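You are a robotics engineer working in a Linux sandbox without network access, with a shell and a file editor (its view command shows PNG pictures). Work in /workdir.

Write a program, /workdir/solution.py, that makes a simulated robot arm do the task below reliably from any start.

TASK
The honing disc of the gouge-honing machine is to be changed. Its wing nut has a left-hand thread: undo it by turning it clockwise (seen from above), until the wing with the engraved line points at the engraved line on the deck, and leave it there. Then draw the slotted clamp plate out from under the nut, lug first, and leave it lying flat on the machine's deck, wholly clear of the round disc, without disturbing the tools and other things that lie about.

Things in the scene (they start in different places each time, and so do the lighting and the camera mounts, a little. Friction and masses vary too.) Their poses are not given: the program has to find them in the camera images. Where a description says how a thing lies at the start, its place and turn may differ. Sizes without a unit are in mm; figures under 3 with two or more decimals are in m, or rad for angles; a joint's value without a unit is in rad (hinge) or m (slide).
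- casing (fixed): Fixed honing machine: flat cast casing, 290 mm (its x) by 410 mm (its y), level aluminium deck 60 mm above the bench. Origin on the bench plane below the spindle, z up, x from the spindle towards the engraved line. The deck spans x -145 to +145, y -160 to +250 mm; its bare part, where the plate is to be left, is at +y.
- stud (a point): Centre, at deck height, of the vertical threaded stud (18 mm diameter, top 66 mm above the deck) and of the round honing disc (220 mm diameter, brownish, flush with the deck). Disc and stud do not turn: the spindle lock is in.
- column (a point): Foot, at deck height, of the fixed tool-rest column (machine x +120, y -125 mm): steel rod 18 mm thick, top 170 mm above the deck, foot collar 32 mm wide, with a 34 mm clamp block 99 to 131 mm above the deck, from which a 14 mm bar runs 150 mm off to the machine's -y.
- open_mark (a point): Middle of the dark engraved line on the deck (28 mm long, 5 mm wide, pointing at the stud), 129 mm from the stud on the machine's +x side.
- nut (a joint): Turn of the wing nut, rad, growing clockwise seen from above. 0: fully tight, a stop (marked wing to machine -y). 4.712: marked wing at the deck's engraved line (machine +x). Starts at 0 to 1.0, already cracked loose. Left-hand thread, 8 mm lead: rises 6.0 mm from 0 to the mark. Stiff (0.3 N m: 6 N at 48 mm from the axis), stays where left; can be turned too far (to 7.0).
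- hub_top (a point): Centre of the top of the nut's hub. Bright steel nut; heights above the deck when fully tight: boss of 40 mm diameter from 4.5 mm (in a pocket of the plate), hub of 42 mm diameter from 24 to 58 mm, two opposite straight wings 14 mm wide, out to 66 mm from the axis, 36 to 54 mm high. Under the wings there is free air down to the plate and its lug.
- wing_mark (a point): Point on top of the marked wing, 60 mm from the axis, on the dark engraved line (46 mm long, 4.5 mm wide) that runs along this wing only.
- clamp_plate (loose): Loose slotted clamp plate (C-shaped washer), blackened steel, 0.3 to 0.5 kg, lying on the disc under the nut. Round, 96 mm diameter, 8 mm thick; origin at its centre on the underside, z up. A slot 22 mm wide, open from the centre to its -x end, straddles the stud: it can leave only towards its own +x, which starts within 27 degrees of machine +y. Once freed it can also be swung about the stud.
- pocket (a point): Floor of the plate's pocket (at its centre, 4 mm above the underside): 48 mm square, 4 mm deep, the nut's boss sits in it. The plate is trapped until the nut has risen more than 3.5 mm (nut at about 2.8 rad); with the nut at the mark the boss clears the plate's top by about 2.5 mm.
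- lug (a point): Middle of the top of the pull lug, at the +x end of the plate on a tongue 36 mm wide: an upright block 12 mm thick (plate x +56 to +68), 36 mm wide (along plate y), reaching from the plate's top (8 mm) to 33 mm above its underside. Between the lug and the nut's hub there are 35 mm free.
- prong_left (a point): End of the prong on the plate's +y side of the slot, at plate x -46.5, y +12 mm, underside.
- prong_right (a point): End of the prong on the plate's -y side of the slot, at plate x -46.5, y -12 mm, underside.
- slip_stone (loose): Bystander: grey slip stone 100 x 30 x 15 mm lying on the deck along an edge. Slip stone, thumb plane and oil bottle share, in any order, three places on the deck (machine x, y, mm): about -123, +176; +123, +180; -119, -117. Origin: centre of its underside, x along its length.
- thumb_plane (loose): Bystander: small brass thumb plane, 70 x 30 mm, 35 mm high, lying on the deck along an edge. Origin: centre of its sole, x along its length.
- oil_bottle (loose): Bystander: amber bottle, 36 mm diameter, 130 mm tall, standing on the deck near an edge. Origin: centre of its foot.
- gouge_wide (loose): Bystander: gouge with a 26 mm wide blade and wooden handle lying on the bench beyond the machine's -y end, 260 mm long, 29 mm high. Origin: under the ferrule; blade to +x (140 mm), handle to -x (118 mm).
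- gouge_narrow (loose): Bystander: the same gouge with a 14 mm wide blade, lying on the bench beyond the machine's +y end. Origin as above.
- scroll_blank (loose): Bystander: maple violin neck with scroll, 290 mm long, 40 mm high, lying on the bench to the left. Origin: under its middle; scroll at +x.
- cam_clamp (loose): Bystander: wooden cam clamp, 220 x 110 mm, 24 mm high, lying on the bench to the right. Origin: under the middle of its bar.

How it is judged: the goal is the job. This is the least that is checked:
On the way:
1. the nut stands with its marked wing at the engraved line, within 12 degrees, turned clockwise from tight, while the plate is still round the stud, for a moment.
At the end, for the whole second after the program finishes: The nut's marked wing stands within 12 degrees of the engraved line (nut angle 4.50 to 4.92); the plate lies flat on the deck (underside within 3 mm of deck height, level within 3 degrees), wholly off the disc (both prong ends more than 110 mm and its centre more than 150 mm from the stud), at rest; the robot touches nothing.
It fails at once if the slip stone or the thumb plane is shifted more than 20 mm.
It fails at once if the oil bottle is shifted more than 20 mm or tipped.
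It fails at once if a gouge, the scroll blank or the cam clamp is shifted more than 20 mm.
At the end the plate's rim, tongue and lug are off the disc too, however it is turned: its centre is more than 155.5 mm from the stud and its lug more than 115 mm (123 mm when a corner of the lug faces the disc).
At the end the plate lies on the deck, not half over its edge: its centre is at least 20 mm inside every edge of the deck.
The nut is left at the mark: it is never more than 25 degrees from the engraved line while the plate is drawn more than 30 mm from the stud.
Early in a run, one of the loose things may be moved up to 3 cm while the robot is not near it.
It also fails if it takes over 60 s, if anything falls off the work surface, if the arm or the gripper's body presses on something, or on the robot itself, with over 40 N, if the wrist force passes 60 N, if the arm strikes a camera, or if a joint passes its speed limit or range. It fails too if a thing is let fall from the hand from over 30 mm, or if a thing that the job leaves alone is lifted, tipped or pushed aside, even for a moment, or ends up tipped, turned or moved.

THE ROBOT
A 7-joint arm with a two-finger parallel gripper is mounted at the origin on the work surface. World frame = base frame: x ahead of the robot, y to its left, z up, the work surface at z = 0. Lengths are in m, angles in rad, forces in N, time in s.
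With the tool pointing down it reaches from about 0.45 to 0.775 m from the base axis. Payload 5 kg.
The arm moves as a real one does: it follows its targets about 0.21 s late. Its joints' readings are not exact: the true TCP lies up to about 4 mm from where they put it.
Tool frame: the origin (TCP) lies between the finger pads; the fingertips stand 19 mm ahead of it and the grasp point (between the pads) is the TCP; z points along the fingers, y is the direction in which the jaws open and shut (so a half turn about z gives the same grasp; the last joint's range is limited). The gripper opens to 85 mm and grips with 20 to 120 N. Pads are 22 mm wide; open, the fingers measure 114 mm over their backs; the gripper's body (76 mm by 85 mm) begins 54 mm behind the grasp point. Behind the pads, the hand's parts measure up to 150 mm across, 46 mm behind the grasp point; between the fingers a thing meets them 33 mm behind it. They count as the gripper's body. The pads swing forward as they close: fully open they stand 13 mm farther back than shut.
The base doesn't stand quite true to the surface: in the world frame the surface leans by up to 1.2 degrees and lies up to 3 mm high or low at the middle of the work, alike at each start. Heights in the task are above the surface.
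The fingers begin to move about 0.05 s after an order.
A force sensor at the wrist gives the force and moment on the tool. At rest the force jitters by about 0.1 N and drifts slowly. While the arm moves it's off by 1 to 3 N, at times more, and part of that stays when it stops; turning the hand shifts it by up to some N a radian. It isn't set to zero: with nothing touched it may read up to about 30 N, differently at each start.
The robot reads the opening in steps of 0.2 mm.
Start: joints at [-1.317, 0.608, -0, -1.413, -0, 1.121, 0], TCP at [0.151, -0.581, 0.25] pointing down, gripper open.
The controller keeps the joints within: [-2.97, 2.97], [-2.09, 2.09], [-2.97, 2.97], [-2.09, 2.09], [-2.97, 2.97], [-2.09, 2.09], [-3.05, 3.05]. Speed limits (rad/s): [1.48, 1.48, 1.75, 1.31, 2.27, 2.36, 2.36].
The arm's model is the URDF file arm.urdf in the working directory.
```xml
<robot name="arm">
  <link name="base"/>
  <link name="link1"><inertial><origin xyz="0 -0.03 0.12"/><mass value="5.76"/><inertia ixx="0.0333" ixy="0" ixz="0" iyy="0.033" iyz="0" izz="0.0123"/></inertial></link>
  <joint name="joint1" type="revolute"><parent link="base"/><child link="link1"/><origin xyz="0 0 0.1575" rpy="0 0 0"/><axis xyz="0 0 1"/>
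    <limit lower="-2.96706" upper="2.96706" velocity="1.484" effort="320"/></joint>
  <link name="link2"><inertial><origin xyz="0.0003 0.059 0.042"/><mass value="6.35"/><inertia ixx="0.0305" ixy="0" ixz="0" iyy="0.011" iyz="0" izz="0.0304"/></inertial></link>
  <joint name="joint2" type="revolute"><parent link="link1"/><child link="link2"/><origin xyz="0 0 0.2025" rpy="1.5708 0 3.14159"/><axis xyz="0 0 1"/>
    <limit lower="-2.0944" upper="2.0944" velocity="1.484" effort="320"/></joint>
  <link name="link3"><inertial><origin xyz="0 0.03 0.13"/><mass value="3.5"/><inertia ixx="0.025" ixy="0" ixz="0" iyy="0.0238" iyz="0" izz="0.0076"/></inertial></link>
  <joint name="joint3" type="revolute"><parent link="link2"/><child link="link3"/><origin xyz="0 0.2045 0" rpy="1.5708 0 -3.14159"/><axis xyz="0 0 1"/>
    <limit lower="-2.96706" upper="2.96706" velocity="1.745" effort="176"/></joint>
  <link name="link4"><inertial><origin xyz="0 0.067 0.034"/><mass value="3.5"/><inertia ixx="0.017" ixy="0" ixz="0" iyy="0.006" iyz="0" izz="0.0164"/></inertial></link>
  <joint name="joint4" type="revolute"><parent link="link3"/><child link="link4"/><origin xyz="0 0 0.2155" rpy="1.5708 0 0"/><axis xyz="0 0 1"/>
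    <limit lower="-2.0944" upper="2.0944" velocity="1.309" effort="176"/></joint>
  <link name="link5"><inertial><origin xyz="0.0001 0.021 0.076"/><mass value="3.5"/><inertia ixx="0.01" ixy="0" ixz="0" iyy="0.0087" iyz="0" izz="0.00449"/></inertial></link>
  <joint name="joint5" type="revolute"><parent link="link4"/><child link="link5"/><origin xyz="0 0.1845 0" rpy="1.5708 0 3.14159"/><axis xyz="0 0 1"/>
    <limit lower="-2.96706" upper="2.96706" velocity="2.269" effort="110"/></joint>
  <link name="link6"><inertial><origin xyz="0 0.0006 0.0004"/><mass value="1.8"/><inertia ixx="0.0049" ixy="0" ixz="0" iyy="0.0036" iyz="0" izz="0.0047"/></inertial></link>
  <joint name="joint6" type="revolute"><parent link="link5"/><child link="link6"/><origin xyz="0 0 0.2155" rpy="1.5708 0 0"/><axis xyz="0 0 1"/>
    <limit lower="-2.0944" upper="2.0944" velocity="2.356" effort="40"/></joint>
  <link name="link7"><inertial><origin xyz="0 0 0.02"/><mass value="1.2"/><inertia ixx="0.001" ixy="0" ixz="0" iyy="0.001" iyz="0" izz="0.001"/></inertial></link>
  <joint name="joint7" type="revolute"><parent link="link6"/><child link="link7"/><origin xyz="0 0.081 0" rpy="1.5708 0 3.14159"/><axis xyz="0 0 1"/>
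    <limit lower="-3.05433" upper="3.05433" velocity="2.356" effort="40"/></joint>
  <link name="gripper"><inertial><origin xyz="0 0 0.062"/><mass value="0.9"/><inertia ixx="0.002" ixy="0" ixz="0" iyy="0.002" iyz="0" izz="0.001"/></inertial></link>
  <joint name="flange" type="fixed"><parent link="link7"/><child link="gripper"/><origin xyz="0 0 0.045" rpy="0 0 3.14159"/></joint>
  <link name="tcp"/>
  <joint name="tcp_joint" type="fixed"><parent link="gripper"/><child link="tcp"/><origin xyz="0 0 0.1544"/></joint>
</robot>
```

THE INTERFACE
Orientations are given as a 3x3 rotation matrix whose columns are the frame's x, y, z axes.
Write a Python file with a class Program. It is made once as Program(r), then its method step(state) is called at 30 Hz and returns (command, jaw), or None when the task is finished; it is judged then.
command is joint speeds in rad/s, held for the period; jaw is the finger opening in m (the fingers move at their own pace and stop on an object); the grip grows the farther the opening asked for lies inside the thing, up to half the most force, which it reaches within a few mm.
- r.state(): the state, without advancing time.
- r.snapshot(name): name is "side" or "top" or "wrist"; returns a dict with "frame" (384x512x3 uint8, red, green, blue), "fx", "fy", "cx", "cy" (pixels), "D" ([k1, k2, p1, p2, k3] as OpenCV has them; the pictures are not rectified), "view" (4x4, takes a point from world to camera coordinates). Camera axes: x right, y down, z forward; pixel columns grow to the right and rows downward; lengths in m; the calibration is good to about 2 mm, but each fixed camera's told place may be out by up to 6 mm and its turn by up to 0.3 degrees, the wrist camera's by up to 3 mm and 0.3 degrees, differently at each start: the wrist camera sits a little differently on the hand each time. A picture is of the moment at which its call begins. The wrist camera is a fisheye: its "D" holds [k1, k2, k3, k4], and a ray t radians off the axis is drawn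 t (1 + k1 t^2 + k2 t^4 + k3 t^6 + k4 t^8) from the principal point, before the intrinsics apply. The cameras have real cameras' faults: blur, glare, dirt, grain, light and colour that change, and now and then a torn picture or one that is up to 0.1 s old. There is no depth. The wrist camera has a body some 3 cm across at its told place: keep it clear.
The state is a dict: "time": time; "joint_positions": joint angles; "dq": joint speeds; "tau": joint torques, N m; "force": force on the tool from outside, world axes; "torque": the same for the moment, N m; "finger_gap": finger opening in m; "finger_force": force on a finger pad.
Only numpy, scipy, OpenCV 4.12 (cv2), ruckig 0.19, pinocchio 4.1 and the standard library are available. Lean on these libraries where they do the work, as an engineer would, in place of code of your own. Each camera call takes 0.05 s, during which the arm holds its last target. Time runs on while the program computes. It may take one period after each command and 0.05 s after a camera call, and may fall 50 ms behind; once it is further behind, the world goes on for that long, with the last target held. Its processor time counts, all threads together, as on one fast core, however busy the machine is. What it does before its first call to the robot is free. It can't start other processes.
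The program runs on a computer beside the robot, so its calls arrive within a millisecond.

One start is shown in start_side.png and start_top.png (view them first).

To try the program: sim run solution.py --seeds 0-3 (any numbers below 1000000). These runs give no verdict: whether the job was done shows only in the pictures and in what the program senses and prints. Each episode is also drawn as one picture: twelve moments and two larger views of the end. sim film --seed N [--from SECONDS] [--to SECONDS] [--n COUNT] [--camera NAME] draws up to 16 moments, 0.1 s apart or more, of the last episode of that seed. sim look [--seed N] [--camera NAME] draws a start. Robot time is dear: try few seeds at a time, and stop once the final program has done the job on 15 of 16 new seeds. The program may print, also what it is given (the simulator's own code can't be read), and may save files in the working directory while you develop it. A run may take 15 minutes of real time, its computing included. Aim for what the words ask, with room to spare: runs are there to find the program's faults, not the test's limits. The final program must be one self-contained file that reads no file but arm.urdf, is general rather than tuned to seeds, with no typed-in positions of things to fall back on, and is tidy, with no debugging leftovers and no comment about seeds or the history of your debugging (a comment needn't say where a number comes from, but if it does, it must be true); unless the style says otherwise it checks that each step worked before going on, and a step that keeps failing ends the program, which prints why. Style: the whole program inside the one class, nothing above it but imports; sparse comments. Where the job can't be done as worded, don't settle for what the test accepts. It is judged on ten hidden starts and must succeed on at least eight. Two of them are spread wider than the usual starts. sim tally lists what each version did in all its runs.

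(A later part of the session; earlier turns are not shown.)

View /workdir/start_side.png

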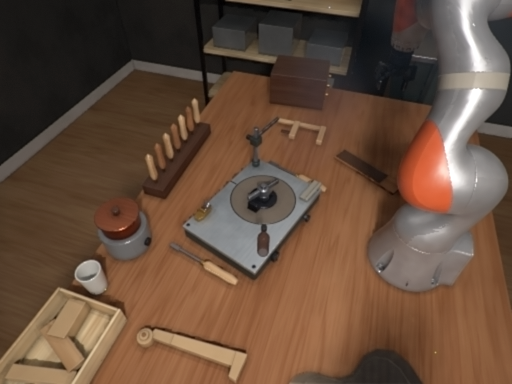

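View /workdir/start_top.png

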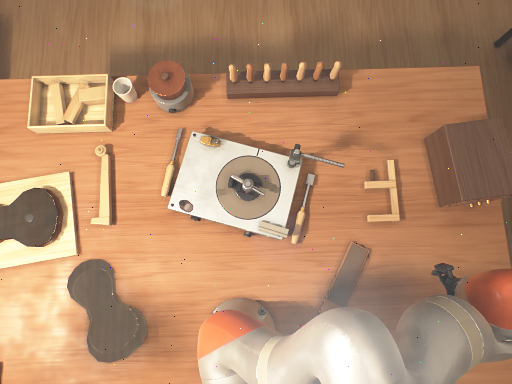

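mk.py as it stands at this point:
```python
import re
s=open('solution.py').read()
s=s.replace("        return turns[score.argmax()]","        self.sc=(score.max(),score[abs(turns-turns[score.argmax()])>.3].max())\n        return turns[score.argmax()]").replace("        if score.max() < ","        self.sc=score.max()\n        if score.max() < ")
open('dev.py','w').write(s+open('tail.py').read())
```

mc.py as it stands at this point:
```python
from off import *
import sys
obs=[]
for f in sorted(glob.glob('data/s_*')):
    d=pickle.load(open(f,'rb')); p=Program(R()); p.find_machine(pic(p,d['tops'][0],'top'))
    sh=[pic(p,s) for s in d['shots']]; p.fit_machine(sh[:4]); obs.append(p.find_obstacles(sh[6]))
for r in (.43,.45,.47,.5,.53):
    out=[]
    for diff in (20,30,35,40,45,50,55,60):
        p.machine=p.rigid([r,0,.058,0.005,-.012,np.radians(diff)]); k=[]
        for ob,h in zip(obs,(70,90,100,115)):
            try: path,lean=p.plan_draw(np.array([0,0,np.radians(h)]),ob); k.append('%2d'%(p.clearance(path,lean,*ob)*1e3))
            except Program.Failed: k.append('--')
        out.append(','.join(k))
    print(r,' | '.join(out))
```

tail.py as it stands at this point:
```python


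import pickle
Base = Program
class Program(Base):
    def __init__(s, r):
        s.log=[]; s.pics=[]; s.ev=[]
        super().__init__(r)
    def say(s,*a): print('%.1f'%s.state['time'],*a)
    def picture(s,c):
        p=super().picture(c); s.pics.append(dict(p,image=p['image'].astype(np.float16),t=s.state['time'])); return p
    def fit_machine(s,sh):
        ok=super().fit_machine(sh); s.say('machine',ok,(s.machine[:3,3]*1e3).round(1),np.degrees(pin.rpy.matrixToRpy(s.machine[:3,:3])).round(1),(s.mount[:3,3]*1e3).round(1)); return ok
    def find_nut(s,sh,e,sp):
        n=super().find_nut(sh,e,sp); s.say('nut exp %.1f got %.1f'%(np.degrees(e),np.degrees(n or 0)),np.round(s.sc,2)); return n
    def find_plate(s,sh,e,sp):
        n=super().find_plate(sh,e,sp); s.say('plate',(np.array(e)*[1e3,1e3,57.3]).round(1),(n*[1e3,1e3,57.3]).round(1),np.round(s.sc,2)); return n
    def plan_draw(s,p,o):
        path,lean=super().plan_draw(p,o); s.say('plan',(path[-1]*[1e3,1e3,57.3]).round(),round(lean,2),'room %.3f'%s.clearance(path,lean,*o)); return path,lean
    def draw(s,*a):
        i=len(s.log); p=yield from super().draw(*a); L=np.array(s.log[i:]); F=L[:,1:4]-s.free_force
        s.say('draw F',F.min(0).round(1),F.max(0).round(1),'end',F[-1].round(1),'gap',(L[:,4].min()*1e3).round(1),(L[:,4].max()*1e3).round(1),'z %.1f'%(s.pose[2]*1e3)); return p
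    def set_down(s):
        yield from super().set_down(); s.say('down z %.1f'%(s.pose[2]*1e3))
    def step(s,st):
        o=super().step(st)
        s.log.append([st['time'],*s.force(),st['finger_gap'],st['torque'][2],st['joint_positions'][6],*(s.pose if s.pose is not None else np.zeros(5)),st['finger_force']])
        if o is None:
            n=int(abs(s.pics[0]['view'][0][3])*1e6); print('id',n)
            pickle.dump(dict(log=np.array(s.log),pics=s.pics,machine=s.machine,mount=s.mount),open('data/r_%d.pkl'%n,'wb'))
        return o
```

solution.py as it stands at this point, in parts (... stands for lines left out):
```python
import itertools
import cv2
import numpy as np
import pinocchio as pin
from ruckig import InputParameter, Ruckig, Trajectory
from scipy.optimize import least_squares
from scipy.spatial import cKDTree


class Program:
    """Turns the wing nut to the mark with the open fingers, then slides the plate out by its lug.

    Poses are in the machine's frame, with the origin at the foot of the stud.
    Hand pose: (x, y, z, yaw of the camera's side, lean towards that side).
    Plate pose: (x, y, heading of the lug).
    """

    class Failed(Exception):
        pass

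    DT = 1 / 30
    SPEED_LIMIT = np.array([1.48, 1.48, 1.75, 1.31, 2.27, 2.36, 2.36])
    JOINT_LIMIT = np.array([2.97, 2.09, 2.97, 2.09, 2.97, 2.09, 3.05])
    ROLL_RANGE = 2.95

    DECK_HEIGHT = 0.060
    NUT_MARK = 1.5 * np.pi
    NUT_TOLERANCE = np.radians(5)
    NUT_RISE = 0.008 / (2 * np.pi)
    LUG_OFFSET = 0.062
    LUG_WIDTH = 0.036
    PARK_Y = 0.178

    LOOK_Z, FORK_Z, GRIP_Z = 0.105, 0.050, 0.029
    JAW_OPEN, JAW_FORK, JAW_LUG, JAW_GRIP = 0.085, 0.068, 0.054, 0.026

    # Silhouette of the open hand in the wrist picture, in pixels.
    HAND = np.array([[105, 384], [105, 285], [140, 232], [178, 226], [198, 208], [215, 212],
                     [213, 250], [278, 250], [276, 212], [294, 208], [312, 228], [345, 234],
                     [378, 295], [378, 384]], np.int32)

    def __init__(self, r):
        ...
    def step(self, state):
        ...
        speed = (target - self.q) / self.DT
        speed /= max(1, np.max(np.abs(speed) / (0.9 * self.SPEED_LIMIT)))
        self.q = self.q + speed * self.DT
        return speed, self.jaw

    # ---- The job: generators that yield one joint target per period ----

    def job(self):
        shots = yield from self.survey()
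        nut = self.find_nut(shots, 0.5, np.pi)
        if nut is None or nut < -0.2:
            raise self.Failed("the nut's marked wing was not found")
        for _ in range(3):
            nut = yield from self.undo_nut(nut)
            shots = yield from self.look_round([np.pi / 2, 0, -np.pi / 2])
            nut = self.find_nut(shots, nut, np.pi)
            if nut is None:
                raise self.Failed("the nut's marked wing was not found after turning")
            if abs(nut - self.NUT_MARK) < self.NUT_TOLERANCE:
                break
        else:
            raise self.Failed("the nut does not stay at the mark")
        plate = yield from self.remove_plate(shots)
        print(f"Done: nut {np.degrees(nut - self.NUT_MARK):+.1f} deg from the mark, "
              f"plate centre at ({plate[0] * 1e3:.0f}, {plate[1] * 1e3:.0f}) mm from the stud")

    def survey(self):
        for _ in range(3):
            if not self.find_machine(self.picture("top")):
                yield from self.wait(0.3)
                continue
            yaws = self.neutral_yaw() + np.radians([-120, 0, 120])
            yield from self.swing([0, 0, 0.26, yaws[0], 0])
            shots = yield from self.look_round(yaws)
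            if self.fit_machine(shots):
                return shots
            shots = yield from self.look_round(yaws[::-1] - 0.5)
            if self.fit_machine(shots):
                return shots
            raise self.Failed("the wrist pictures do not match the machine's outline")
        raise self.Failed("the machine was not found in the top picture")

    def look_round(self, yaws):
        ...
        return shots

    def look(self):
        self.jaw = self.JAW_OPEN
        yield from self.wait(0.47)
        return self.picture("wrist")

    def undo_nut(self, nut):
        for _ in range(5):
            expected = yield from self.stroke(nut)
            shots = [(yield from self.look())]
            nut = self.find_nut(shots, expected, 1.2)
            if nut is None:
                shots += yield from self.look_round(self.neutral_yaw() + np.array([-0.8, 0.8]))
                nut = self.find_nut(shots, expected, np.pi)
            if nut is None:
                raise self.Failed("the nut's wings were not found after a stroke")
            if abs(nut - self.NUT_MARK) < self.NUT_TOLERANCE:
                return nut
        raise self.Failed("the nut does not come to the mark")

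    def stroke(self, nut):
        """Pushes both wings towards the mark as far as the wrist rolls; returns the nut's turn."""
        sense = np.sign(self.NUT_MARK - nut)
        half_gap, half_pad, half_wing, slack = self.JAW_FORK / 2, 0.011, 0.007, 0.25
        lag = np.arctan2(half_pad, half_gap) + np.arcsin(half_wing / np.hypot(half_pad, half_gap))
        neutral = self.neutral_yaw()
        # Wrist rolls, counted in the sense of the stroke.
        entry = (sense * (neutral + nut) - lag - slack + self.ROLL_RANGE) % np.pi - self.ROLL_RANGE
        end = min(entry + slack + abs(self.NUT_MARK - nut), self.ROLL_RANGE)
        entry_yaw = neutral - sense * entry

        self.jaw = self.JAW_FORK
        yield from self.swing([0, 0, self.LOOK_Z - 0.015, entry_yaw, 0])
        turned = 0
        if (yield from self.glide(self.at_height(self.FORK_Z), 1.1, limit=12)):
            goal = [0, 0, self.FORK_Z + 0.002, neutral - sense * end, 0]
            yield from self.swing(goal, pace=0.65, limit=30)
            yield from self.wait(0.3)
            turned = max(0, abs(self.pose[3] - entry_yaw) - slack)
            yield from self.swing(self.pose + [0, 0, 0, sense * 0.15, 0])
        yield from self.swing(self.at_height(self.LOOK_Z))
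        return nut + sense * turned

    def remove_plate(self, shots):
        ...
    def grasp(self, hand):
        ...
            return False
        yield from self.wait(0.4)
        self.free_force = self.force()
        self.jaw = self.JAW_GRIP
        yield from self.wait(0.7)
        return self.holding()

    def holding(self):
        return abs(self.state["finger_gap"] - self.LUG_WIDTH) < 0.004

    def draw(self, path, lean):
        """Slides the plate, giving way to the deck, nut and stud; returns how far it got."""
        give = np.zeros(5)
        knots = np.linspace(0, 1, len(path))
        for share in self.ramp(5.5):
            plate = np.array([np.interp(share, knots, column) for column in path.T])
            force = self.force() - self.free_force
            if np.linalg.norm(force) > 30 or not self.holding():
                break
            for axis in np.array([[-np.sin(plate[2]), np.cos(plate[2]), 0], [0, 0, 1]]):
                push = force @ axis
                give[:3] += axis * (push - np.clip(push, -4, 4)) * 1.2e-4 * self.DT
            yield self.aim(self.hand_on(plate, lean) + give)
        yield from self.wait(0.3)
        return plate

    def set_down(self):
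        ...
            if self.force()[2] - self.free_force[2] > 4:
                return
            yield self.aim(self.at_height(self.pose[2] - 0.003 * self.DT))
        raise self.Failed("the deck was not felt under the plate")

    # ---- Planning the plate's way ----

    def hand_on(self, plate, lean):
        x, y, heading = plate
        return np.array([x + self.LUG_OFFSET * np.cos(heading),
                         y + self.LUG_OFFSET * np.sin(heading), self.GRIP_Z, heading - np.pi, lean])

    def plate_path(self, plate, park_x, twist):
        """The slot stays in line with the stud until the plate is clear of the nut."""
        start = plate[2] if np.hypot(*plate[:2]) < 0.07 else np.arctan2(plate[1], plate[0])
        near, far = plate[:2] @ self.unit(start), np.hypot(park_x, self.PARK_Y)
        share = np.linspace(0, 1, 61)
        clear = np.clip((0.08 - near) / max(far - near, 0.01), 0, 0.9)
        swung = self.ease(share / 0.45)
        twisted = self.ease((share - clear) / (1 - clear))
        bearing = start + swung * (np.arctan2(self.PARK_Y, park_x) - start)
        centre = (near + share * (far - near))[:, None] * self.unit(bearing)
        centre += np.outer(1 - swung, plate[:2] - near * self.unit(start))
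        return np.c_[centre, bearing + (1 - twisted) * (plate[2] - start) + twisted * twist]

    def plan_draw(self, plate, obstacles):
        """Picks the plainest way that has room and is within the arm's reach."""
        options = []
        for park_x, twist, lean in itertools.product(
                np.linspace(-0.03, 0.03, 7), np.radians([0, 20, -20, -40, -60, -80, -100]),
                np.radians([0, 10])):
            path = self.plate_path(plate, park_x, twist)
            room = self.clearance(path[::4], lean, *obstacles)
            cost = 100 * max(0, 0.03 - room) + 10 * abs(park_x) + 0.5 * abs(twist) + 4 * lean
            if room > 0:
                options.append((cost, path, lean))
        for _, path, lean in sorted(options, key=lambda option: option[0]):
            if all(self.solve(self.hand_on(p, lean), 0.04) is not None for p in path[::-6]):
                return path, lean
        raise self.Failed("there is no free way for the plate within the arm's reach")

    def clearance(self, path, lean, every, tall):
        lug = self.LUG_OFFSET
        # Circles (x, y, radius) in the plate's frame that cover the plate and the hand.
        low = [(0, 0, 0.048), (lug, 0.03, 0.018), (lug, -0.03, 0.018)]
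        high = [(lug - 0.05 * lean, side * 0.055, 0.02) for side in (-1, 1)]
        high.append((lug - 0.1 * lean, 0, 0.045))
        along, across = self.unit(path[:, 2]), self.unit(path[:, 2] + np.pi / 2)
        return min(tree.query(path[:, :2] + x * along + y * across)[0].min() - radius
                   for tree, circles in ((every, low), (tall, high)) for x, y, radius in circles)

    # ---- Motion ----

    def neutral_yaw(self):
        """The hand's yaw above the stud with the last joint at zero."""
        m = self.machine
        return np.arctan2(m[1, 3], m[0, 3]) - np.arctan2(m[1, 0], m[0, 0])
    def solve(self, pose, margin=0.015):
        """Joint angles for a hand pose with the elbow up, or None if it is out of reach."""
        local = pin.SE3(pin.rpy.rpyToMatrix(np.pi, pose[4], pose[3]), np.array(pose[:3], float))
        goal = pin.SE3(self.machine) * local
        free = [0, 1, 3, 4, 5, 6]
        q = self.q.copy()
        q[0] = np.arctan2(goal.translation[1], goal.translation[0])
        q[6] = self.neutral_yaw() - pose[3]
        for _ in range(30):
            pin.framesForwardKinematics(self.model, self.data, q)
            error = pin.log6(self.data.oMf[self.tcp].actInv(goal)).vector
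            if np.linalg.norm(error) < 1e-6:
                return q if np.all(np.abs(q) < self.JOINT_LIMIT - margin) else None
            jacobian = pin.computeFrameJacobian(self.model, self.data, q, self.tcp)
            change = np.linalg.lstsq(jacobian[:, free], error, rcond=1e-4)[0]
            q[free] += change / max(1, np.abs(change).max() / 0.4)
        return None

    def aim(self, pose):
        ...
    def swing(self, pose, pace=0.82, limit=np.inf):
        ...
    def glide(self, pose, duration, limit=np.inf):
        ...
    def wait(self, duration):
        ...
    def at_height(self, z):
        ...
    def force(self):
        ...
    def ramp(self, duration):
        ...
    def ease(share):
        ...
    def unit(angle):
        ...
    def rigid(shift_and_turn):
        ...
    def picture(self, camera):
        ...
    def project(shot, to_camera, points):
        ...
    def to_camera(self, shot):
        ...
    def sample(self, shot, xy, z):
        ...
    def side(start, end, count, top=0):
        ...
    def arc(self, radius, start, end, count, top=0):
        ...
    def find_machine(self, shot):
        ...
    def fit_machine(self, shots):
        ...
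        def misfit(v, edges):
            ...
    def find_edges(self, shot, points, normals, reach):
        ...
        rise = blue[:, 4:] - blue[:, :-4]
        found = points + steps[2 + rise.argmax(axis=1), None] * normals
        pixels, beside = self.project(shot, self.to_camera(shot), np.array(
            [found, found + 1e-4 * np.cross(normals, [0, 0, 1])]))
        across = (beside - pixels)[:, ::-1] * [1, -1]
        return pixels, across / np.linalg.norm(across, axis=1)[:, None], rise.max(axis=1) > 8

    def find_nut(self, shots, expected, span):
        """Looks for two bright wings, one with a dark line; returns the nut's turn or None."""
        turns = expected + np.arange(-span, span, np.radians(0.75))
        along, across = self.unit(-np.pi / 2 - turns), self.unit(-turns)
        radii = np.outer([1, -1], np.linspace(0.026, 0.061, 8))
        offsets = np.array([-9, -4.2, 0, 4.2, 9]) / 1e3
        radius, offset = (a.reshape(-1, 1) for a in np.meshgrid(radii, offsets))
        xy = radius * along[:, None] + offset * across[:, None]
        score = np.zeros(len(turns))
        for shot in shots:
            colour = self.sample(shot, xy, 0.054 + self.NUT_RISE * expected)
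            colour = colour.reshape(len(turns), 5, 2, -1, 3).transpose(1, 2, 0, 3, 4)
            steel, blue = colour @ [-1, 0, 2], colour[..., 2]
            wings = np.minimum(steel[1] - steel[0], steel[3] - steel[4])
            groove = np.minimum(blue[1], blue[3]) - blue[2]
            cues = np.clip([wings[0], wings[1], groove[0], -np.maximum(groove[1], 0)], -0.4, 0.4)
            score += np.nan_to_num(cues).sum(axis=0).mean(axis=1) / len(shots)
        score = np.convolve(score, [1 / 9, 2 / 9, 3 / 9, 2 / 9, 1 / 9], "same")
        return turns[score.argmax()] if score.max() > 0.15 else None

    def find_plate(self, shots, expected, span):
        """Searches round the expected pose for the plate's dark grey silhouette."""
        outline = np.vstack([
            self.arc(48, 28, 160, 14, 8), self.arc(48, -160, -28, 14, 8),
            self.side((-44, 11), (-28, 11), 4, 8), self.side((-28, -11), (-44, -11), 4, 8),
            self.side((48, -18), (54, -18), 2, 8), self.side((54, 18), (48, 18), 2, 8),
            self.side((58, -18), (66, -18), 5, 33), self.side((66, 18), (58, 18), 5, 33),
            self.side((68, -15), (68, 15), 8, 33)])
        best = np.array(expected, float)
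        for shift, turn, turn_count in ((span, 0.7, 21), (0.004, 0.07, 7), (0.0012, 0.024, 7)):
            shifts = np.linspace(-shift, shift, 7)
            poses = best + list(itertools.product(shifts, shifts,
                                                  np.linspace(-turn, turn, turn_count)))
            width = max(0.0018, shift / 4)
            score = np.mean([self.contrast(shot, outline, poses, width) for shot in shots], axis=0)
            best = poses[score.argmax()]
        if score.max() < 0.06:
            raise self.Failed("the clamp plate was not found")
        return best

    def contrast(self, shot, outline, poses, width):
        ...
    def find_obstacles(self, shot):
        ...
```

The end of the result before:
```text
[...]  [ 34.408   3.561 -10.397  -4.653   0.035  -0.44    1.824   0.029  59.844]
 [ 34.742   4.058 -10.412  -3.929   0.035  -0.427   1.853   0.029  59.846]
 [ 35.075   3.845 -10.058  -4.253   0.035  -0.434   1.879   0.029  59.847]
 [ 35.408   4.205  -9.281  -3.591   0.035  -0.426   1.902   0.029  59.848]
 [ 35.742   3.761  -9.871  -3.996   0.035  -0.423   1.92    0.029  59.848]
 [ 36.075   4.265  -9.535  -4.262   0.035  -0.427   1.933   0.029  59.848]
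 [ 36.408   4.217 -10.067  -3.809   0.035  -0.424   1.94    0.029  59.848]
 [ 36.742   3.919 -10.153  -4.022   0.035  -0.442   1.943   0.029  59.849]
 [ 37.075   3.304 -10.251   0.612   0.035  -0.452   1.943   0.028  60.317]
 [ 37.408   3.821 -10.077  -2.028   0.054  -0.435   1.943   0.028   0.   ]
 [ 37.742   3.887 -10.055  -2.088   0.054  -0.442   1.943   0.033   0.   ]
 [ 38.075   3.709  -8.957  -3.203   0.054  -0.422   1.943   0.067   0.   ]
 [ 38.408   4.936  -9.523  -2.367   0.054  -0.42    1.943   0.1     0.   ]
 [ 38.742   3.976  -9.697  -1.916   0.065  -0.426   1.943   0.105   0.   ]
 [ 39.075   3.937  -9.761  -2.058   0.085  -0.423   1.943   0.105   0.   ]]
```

```bash
cd /workdir; cat > ed.py <<'E'
s=open('solution.py').read()
def between(a,b,new):
    global s
    i=s.index(a); j=s.index(b,i); s=s[:i]+new+s[j:]
def rep(a,b):
    global s
    assert s.count(a)==1,a
    s=s.replace(a,b)
between("    def job(self):","    def survey",'''    def job(self):
        shots = yield from self.survey()
        nut = yield from self.read_nut(shots, 0.5)
        for _ in range(3):
            nut = yield from self.undo_nut(nut)
            shots = yield from self.look_round([-np.pi / 2, 0, np.pi / 2])
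            nut = yield from self.read_nut(shots, nut)
            if abs(nut - self.NUT_MARK) < self.NUT_TOLERANCE:
                break
        else:
            raise self.Failed("the nut does not stay at the mark")
        plate, shots = yield from self.remove_plate(shots)
        nut = yield from self.read_nut(shots, nut)
        if abs(nut - self.NUT_MARK) > 1.6 * self.NUT_TOLERANCE:
            raise self.Failed("the nut left the mark while the plate was drawn")
        print(f"Done: nut {np.degrees(nut - self.NUT_MARK):+.1f} deg from the mark, "
              f"plate centre at ({plate[0] * 1e3:.0f}, {plate[1] * 1e3:.0f}) mm from the stud")

''')
between("    def undo_nut","    def stroke",'''    def read_nut(self, shots, expected):
        nut = self.find_nut(shots, expected)
        if nut is None:
            shots = yield from self.look_round(self.neutral_yaw() + np.array([0.8, -0.8]))
            nut = self.find_nut(shots, expected)
        if nut is None:
            raise self.Failed("the nut's marked wing was not found")
        return nut

    def undo_nut(self, nut):
        for _ in range(5):
            expected = yield from self.stroke(nut)
            shot = yield from self.look()
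            nut = yield from self.read_nut([shot], expected)
            if abs(nut - self.NUT_MARK) < self.NUT_TOLERANCE:
                return nut
        raise self.Failed("the nut does not come to the mark")

''')
between("        entry_yaw = neutral","    def holding",'''        travel = max(0, end - entry - slack)
        low = [0, 0, self.FORK_Z + self.NUT_RISE * nut, neutral - sense * entry, 0]
        goal = [0, 0, low[2] + self.NUT_RISE * sense * travel, neutral - sense * end, 0]

        self.jaw = self.JAW_FORK
        yield from self.swing([0, 0, self.LOOK_Z - 0.015, *low[3:]])
        if (yield from self.glide(low, 1.1, limit=12)):
            yield from self.swing(goal, pace=0.65, limit=30)
            yield from self.wait(0.3)
            nut += sense * max(0, abs(self.pose[3] - low[3]) - slack)
            yield from self.swing(self.pose + [0, 0, 0, sense * 0.15, 0])
        yield from self.swing(self.at_height(self.LOOK_Z))
        return nut

    def remove_plate(self, shots):
        obstacles = self.find_obstacles(shots[-1])
        plate = self.find_plate(shots, [0, 0, np.pi / 2], 0.006)
        for _ in range(3):
            path, lean = self.plan_draw(plate, obstacles)
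            if (yield from self.grasp(self.hand_on(plate, lean))):
                plate = yield from self.draw(path, lean)
                yield from self.set_down()
            self.jaw = self.JAW_LUG
            yield from self.wait(0.4)
            yield from self.glide(self.at_height(self.LOOK_Z), 0.7)
            yield from self.glide([0, 0, self.LOOK_Z, np.pi / 2, 0], 1.2)
            shots = [(yield from self.look())]
            plate = self.find_plate(shots, plate, 0.018)
            if abs(plate[1] - self.PARK_Y) < 0.012 and abs(plate[0]) < 0.06:
                return plate, shots
        raise self.Failed("the plate could not be drawn clear of the disc")

    def grasp(self, hand):
        self.jaw = self.JAW_LUG
        yield from self.swing([*hand[:2], self.LOOK_Z, *hand[3:]])
        if not (yield from self.glide(hand, 1.7, limit=12)):
            return False
        yield from self.wait(0.4)
        self.free_force = self.force()
        self.jaw = self.JAW_GRIP
        yield from self.wait(0.6)
        return self.holding()

''')
rep("        for share in self.ramp(5.5):","        for share in self.ramp(1 + np.linalg.norm(path[-1, :2] - path[0, :2]) / 0.045):")
between("    def hand_on","    def clearance",'''    def hand_on(self, plate, lean):
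        lug = plate[:2] + self.LUG_OFFSET * self.unit(plate[2])
        return np.array([*lug, self.GRIP_Z, plate[2], lean])

    def plate_path(self, plate, park_x):
        """Draws the plate out and swings it towards its place, the slot in line with the stud."""
        near, far = plate[:2] @ self.unit(plate[2]), np.hypot(park_x, self.PARK_Y)
        share = np.linspace(0, 1, 41)
        swung = self.ease(share / 0.45)
        heading = plate[2] + swung * (np.arctan2(self.PARK_Y, park_x) - plate[2])
        centre = (near + share * (far - near))[:, None] * self.unit(heading)
        centre += np.outer(1 - swung, plate[:2] - near * self.unit(plate[2]))
        return np.c_[centre, heading]

    def plan_draw(self, plate, obstacles):
        """Picks the plainest way with room, or else the longest part of one that is in reach.

        Leaning keeps the wrist away from the base; a steep lean needs the lug clear of the nut.
        """
        leans = np.radians([0, 10, 35] if np.hypot(*plate[:2]) > 0.055 else [0, 10])
        options = []
        for park_x, lean in itertools.product(np.linspace(-0.03, 0.03, 7), leans):
            path = self.plate_path(plate, park_x)
            room = min(self.clearance(path, lean, *obstacles), 0.025)
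            options.append((room, 10 * abs(park_x) + 4 * lean - 100 * room, path, lean))
        enough = max(0, max(option[0] for option in options) - 0.008)
        parts = []
        for room, _, path, lean in sorted(options, key=lambda option: option[1]):
            if room > enough:
                part = self.reachable_part(path, lean)
                if len(part) == len(path):
                    return path, lean
                if len(part) > 5:
                    parts.append((part[:len(path) * 2 // 3], lean))
        if not parts:
            raise self.Failed("there is no free way for the plate within the arm's reach")
        return max(parts, key=lambda part: len(part[0]))

    def reachable_part(self, path, lean):
        for index, plate in enumerate(path):
            if self.solve(self.hand_on(plate, lean), margin=0.035) is None:
                return path[:index]
        return path

''')
rep("yaw of the camera's side, lean towards that side","yaw of the camera's side, lean away from that side")
rep("rpyToMatrix(np.pi, pose[4], pose[3])","rpyToMatrix(np.pi, -pose[4], pose[3])")
rep("0.105, 0.050, 0.029","0.105, 0.048, 0.029")
rep("def find_nut(self, shots, expected, span):","def find_nut(self, shots, expected):")
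rep("np.arange(-span, span, np.radians(0.75))","np.arange(-np.pi, np.pi, np.radians(0.75))")
rep("        return turns[score.argmax()] if score.max() > 0.15 else None","        best = np.argmax(score + 0.15 * (np.abs(turns - expected) < 1))\n        return turns[best] if score[best] > 0.12 else None")
rep("score.max() < 0.06","score.max() < 0.04")
open('solution.py','w').write(s)
E
python3 ed.py
cat > mk.py <<'E'
s=open('solution.py').read()
s=s.replace("        return turns[best]","        self.sc=(score[best],score[abs(turns-turns[best])>.3].max())\n        return turns[best]").replace("        if score.max() < ","        self.sc=score.max()\n        if score.max() < ")
open('dev.py','w').write(s+open('tail.py').read())
E
sed -i 's/def find_nut(s,sh,e,sp)/def find_nut(s,sh,e)/; s/find_nut(sh,e,sp)/find_nut(sh,e)/' tail.py
python3 - <<'E'
s=open('/workdir/mc.py').read()
s=s.replace("try: path,lean=p.plan_draw(np.array([0,0,np.radians(h)]),ob); k.append('%2d'%(p.clearance(path,lean,*ob)*1e3))","""try:
                path=[np.array([0,0,np.radians(h)])]
                for n in range(1,5):
                    path,lean=p.plan_draw(path[-1],ob)
                    if path[-1][1]>.17: break
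                k.append('%2d'%n)""")
open('/workdir/mc.py','w').write(s)
E
OMP_NUM_THREADS=1 python3 mc.py; python3 mk.py; sim run dev.py --seeds 26; sim run dev.py --seeds 14
```

```text
0.43 --,--,--,-- | --,--,--,-- | --,--,--,-- | --,--,--,-- | --,--,--,-- | --,--,--,-- | --,--,--,-- | --,--,--,--
0.45  1, 1, 1,-- | --,--,--,-- | --,--,--,-- | --,--,--,-- | --,--,--,-- | --,--,--,-- | --,--,--,-- | --,--,--,--
0.47  1, 1, 1, 1 |  2, 2, 2, 1 |  2, 2, 2, 2 |  2, 2, 2, 2 |  4,--,--,-- | --,--,--,-- | --,--,--,-- | --,--,--,--
0.5  1, 1, 1, 1 |  1, 1, 1, 1 |  1, 1, 1, 1 |  2, 2, 2, 2 |  2, 2, 2, 2 |  2, 2, 2, 2 |  2, 2, 2, 2 |  2, 2, 2,--
0.53  1, 1, 1, 1 |  1, 1, 1, 1 |  1, 1, 1, 1 |  1, 1, 1, 1 |  2, 2, 2, 1 |  2, 2, 2, 2 |  2, 2, 2, 2 |  2, 2, 2,--
seed 26: ran (39.43 s, 0.1 s of it while the program computed)
  peaks (forces smoothed over 0.04 s; joint_speed as a share of its limit): {'wrist_N': 13.8, 'joint_speed': 0.82}
  printed:
    7.5 machine True [ 456.2 -252.3   57.5] [ 0. -1.  9.] [-0.6  2.5  1.5]
    7.5 nut exp 28.6 got 46.6 [0.25 0.  ]
    14.6 nut exp 236.2 got 236.9 [0.28 0.09]
    20.7 nut exp 270.0 got 269.3 [ 0.15 -0.01]
    25.9 nut exp 269.3 got 270.0 [ 0.13 -0.03]
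    25.9 plate [ 0.  0. 90.] [ 0.  -0.4 92.2] 0.08
    25.9 plan [ 10. 178.  87.] 0.0 room 0.032
    34.7 draw F [-1.8 -1.7 -4.4] [ 0.6  1.6 12.4] end [-0.  -0.  -3.8] gap 34.6 34.8 z 29.2
    35.2 down z 27.7
    38.0 plate [ 10.  178.   86.8] [ 11.7 179.7  86.4] 0.16
    38.0 nut exp 270.0 got 270.0 [0.16 0.02]
    Done: nut +0.0 deg from the mark, plate centre at (12, 180) mm from the stud
    id 60126
seed 26 drawn, picture: /workdir/pics/film_31_26.png
1 run
seed 14: ran (39.39 s, 0.06 s of it while the program computed)
  peaks (forces smoothed over 0.04 s; joint_speed as a share of its limit): {'wrist_N': 12.02, 'joint_speed': 0.82}
  printed:
    7.5 machine True [ 495.1 -197.8   58. ] [-0.3 -0.9 15.8] [0.3 1.9 1.2]
    7.5 nut exp 28.6 got 36.9 [0.64 0.05]
    14.5 nut exp 235.8 got 237.3 [0.32 0.05]
    20.7 nut exp 270.0 got 270.0 [0.56 0.02]
    25.9 nut exp 270.0 got 270.0 [0.28 0.04]
    25.9 plate [ 0.  0. 90.] [ 0.  -0.4 88.7] 0.13
    25.9 plan [-10. 178.  93.] 0.17 room 0.024
    34.8 draw F [-2.1 -2.2 -4.2] [ 0.6  0.9 12. ] end [ 0.1 -0.4 -3.5] gap 34.8 34.8 z 29.2
    35.2 down z 28.2
    37.9 plate [-10.  178.   93.2] [ -9.6 180.3  92.3] 0.15
    37.9 nut exp 270.0 got 270.8 [0.26 0.05]
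    Done: nut +0.8 deg from the mark, plate centre at (-10, 180) mm from the stud
    id 75271
seed 14 drawn, picture: /workdir/pics/film_32_14.png
1 run
```

```bash
cd /workdir; cat > show.py <<'E'
import pickle,sys,cv2,numpy as np
rows=[]
for n in sys.argv[1:]:
    d=pickle.load(open(f'data/r_{n}.pkl','rb'))
    ims=[cv2.resize(np.nan_to_num(np.exp(p['image'].astype('f'))-12).clip(0,255).astype('u1')[50:260,170:340],None,fx=2,fy=2,interpolation=cv2.INTER_CUBIC) for p in d['pics'][1:]]
    ims=(ims+[ims[0]*0]*10)[:10]; rows+=[np.hstack(ims[:5]),np.hstack(ims[5:])]
cv2.imwrite('m.png',np.vstack(rows)[...,::-1])
E
python3 show.py 60126 75271
```

View /workdir/m.png

View /workdir/pics/film_32_14.png

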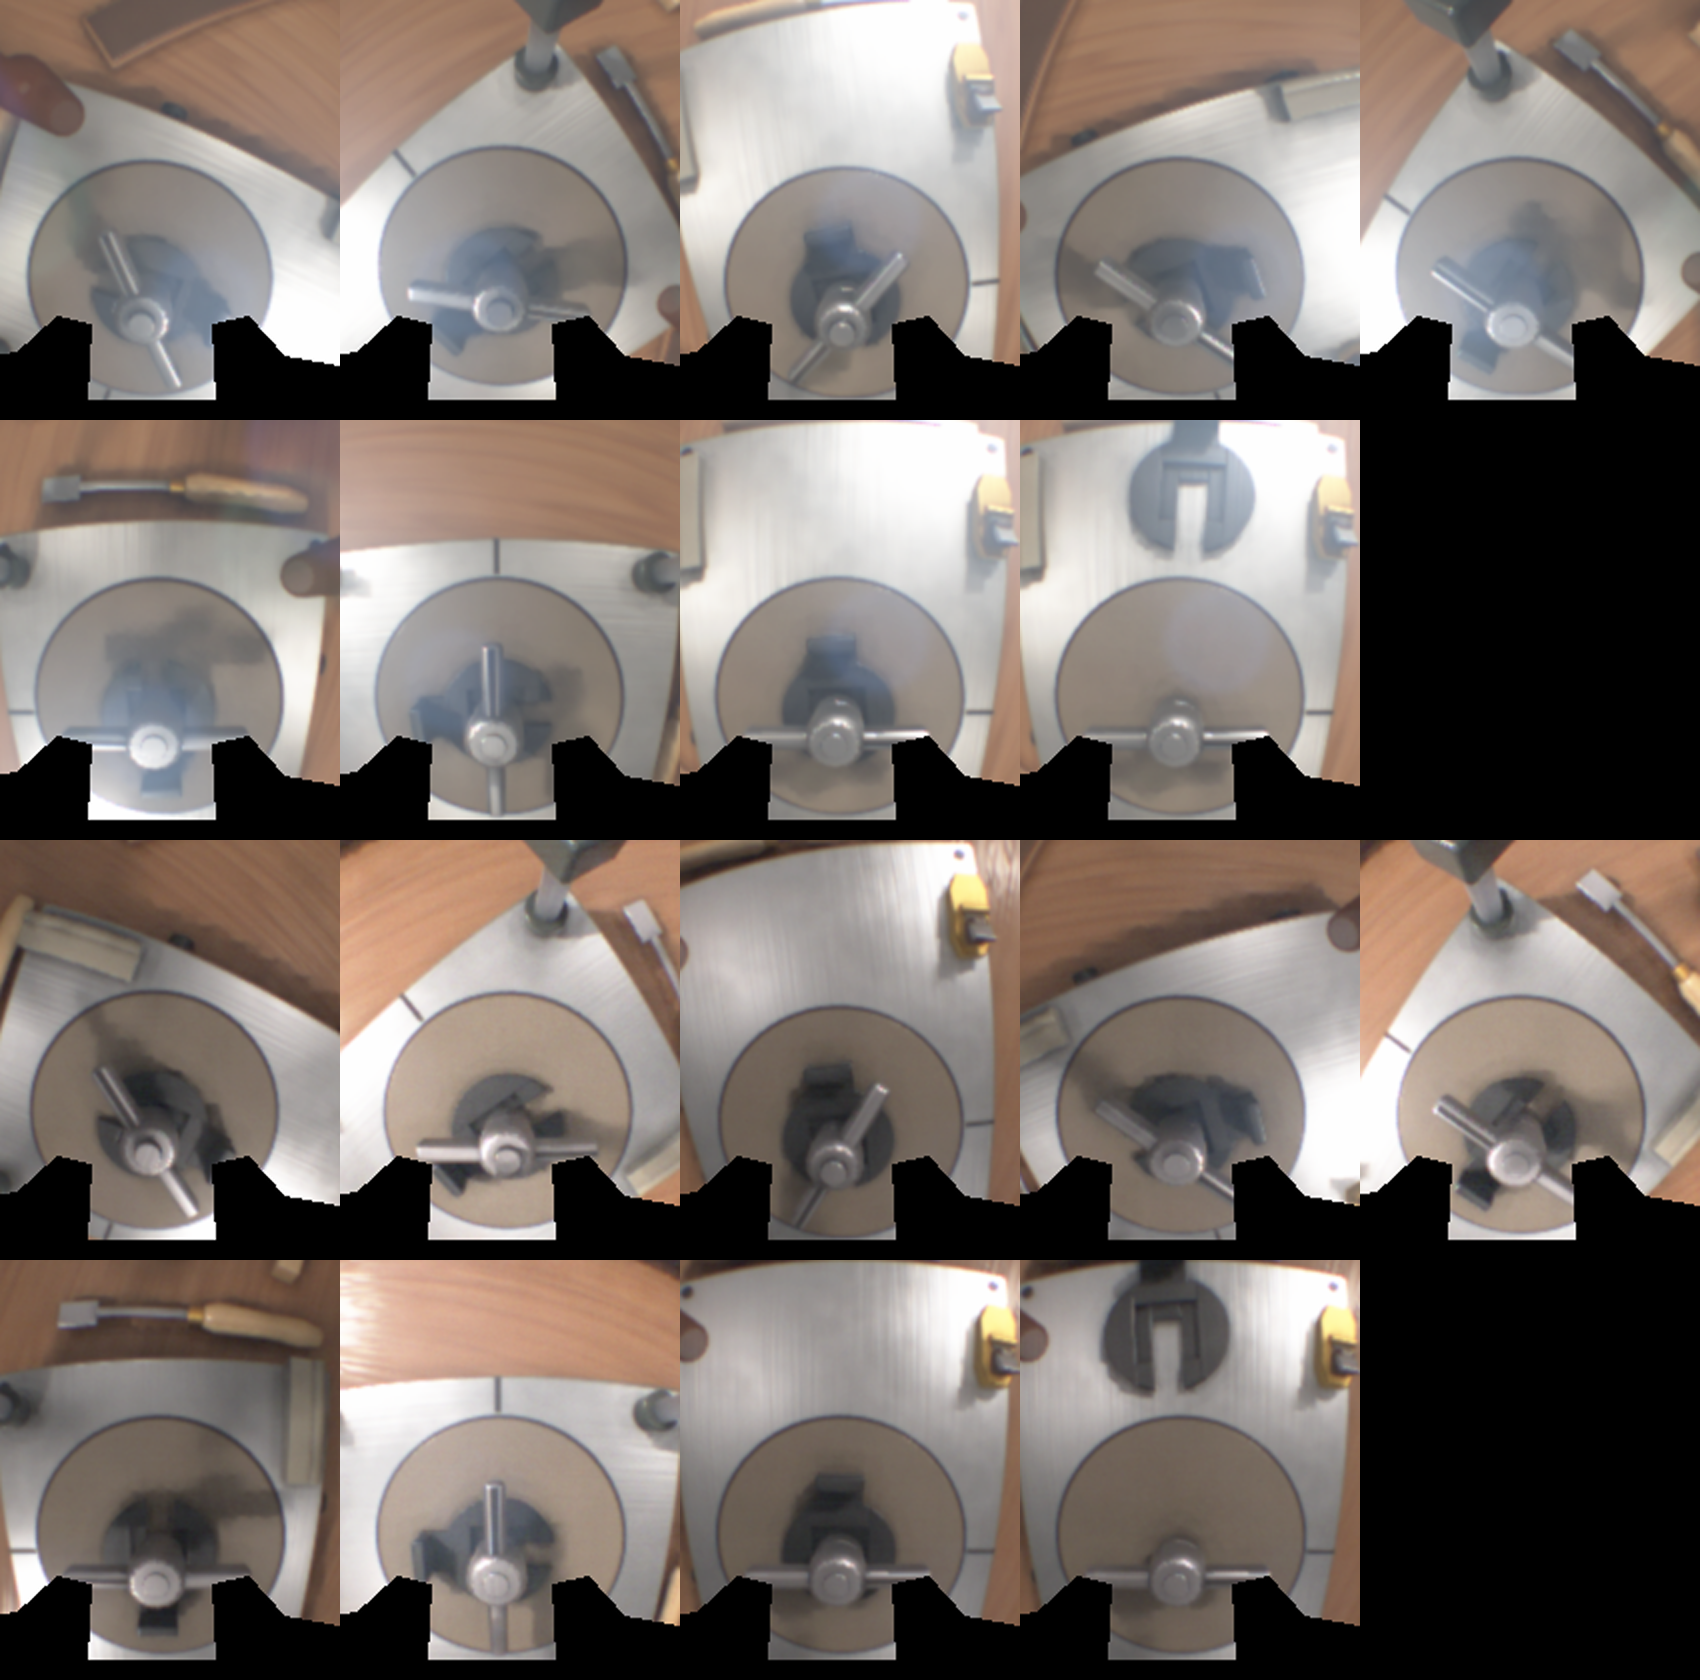

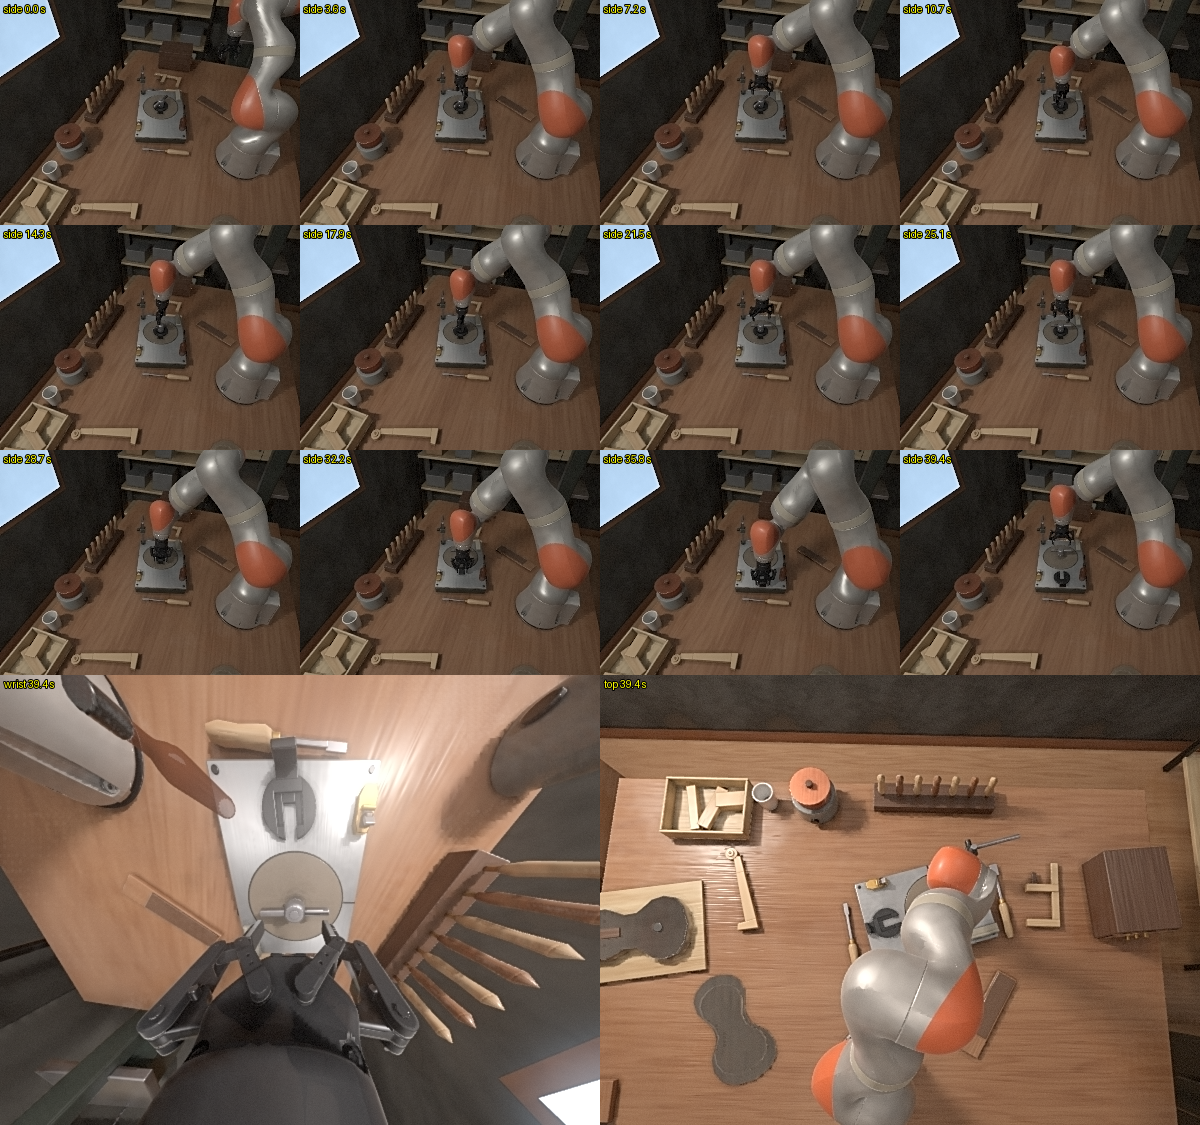

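```bash
cd /workdir; python3 - <<'E'
s=open('solution.py').read()
def rep(a,b):
    global s
    assert s.count(a)==1,a
    s=s.replace(a,b)
rep("""        best = np.argmax(score + 0.15 * (np.abs(turns - expected) < 1))
        return turns[best] if score[best] > 0.12 else None""","""        best = np.argmax(score * np.where(np.abs(turns - expected) < 1, 2, 1))
        rival = score[np.abs(np.sin(turns - turns[best])) > 0.3].max()
        return turns[best] if score[best] > max(0.05, 1.5 * rival) else None""")
rep("[-np.pi / 2, 0, np.pi / 2]","[-self.LOOK_YAW, 0, self.LOOK_YAW]")
rep("[0, 0, self.LOOK_Z, np.pi / 2, 0]","[0, 0, self.LOOK_Z, self.LOOK_YAW, 0]")
rep("    JAW_OPEN, JAW_FORK","    LOOK_YAW = np.radians(62)\n    JAW_OPEN, JAW_FORK")
rep("PARK_Y = 0.178","PARK_Y = 0.175")
rep("margin=0.035","margin=0.028")
rep("score.max() < 0.04","score.max() < 0.03")
open('solution.py','w').write(s)
E
python3 mk.py; cp dev.py forced.py; cat >> forced.py <<'E'
    def reachable_part(s,path,lean):
        if lean<.1: return path[:0]
        return super().reachable_part(path if lean>.5 else path[:16],lean)
    def stroke(s,nut):
        s.n=getattr(s,'n',0)+1
        if s.n==2 and s.machine[1,3]<-.15: s.NUT_MARK+=.25
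        o=yield from super().stroke(nut); s.NUT_MARK=1.5*np.pi
        return o
E
sim run forced.py --seeds 4-5
```

```text
seed 4: ran (53.22 s, 0.05 s of it while the program computed)
  peaks (forces smoothed over 0.04 s; joint_speed as a share of its limit): {'wrist_N': 11.98, 'joint_speed': 0.82}
  printed:
    7.5 machine True [ 545.2 -163.2   57.4] [  0.5  -0.5 -19.7] [-0.3  0.3  0.8]
    7.5 nut exp 28.6 got 35.4 [0.43 0.02]
    14.5 nut exp 195.2 got 195.2 [0.26 0.  ]
    21.3 nut exp 284.3 got 284.3 [0.79 0.17]
    26.3 nut exp 270.0 got 270.0 [0.8  0.07]
    31.3 nut exp 270.0 got 270.0 [0.54 0.03]
    31.3 plate [ 0.  0. 90.] [  0.   -0.4 108.7] 0.12
    31.3 plan [-1. 65. 91.] 0.17 room 0.058
    37.9 draw F [-1.6 -1.9  0.9] [ 0.6 -0.3  9.2] end [-0.4 -1.1  2.8] gap 34.8 34.8 z 29.2
    38.0 down z 28.8
    40.8 plate [-1.4 65.4 91.3] [-0.6 65.4 90.4] 0.13
    40.8 plan [  0. 175.  90.] 0.61 room 0.035
    48.7 draw F [-0.7 -2.  -2.1] [0.8 0.2 6.4] end [ 0.3 -0.7 -1.7] gap 34.8 34.8 z 29.1
    49.0 down z 28.3
    51.8 plate [  0. 175.  90.] [  0.9 175.   89.5] 0.11
    51.8 nut exp 270.0 got 270.0 [ 0.21 -0.01]
    Done: nut +0.0 deg from the mark, plate centre at (1, 175) mm from the stud
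    id 89568
seed 5: ran (47.45 s)
  peaks (forces smoothed over 0.04 s; joint_speed as a share of its limit): {'wrist_N': 11.8, 'joint_speed': 0.82}
  printed:
    7.5 machine True [ 506.5 -132.2   57.1] [  0.3  -0.8 -10.5] [-0.  -0.6  0.6]
    7.5 nut exp 28.6 got 3.1 [ 0.5  -0.01]
    14.6 nut exp 202.3 got 204.6 [0.39 0.03]
    21.1 nut exp 270.0 got 270.0 [0.57 0.15]
    25.6 nut exp 270.0 got 269.3 [ 0.42 -0.01]
    25.6 plate [ 0.  0. 90.] [-0.5  0.  66.4] 0.16
    25.6 plan [ 2. 65. 88.] 0.17 room 0.047
    32.0 draw F [-1.8 -2.  -2.5] [1.5 0.2 9.7] end [ 0.5 -0.3 -2.1] gap 34.8 34.8 z 29.2
    32.3 down z 28.5
    35.0 plate [ 1.8 65.5 88.4] [ 2.7 66.4 88. ] 0.18
    35.0 plan [  0. 175.  90.] 0.61 room 0.033
    43.0 draw F [-1.3 -1.9 -2.1] [0.5 0.4 7.3] end [-0.3 -0.1 -1.1] gap 34.8 34.8 z 29.1
    43.2 down z 28.4
    46.0 plate [  0. 175.  90.] [  0.9 175.9  88.7] 0.18
    46.0 nut exp 269.3 got 270.8 [ 0.25 -0.02]
    Done: nut +0.8 deg from the mark, plate centre at (1, 176) mm from the stud
    id 15904
seed 4 drawn, picture: /workdir/pics/film_34_4.png
seed 5 drawn, picture: /workdir/pics/film_34_5.png
2 run
```

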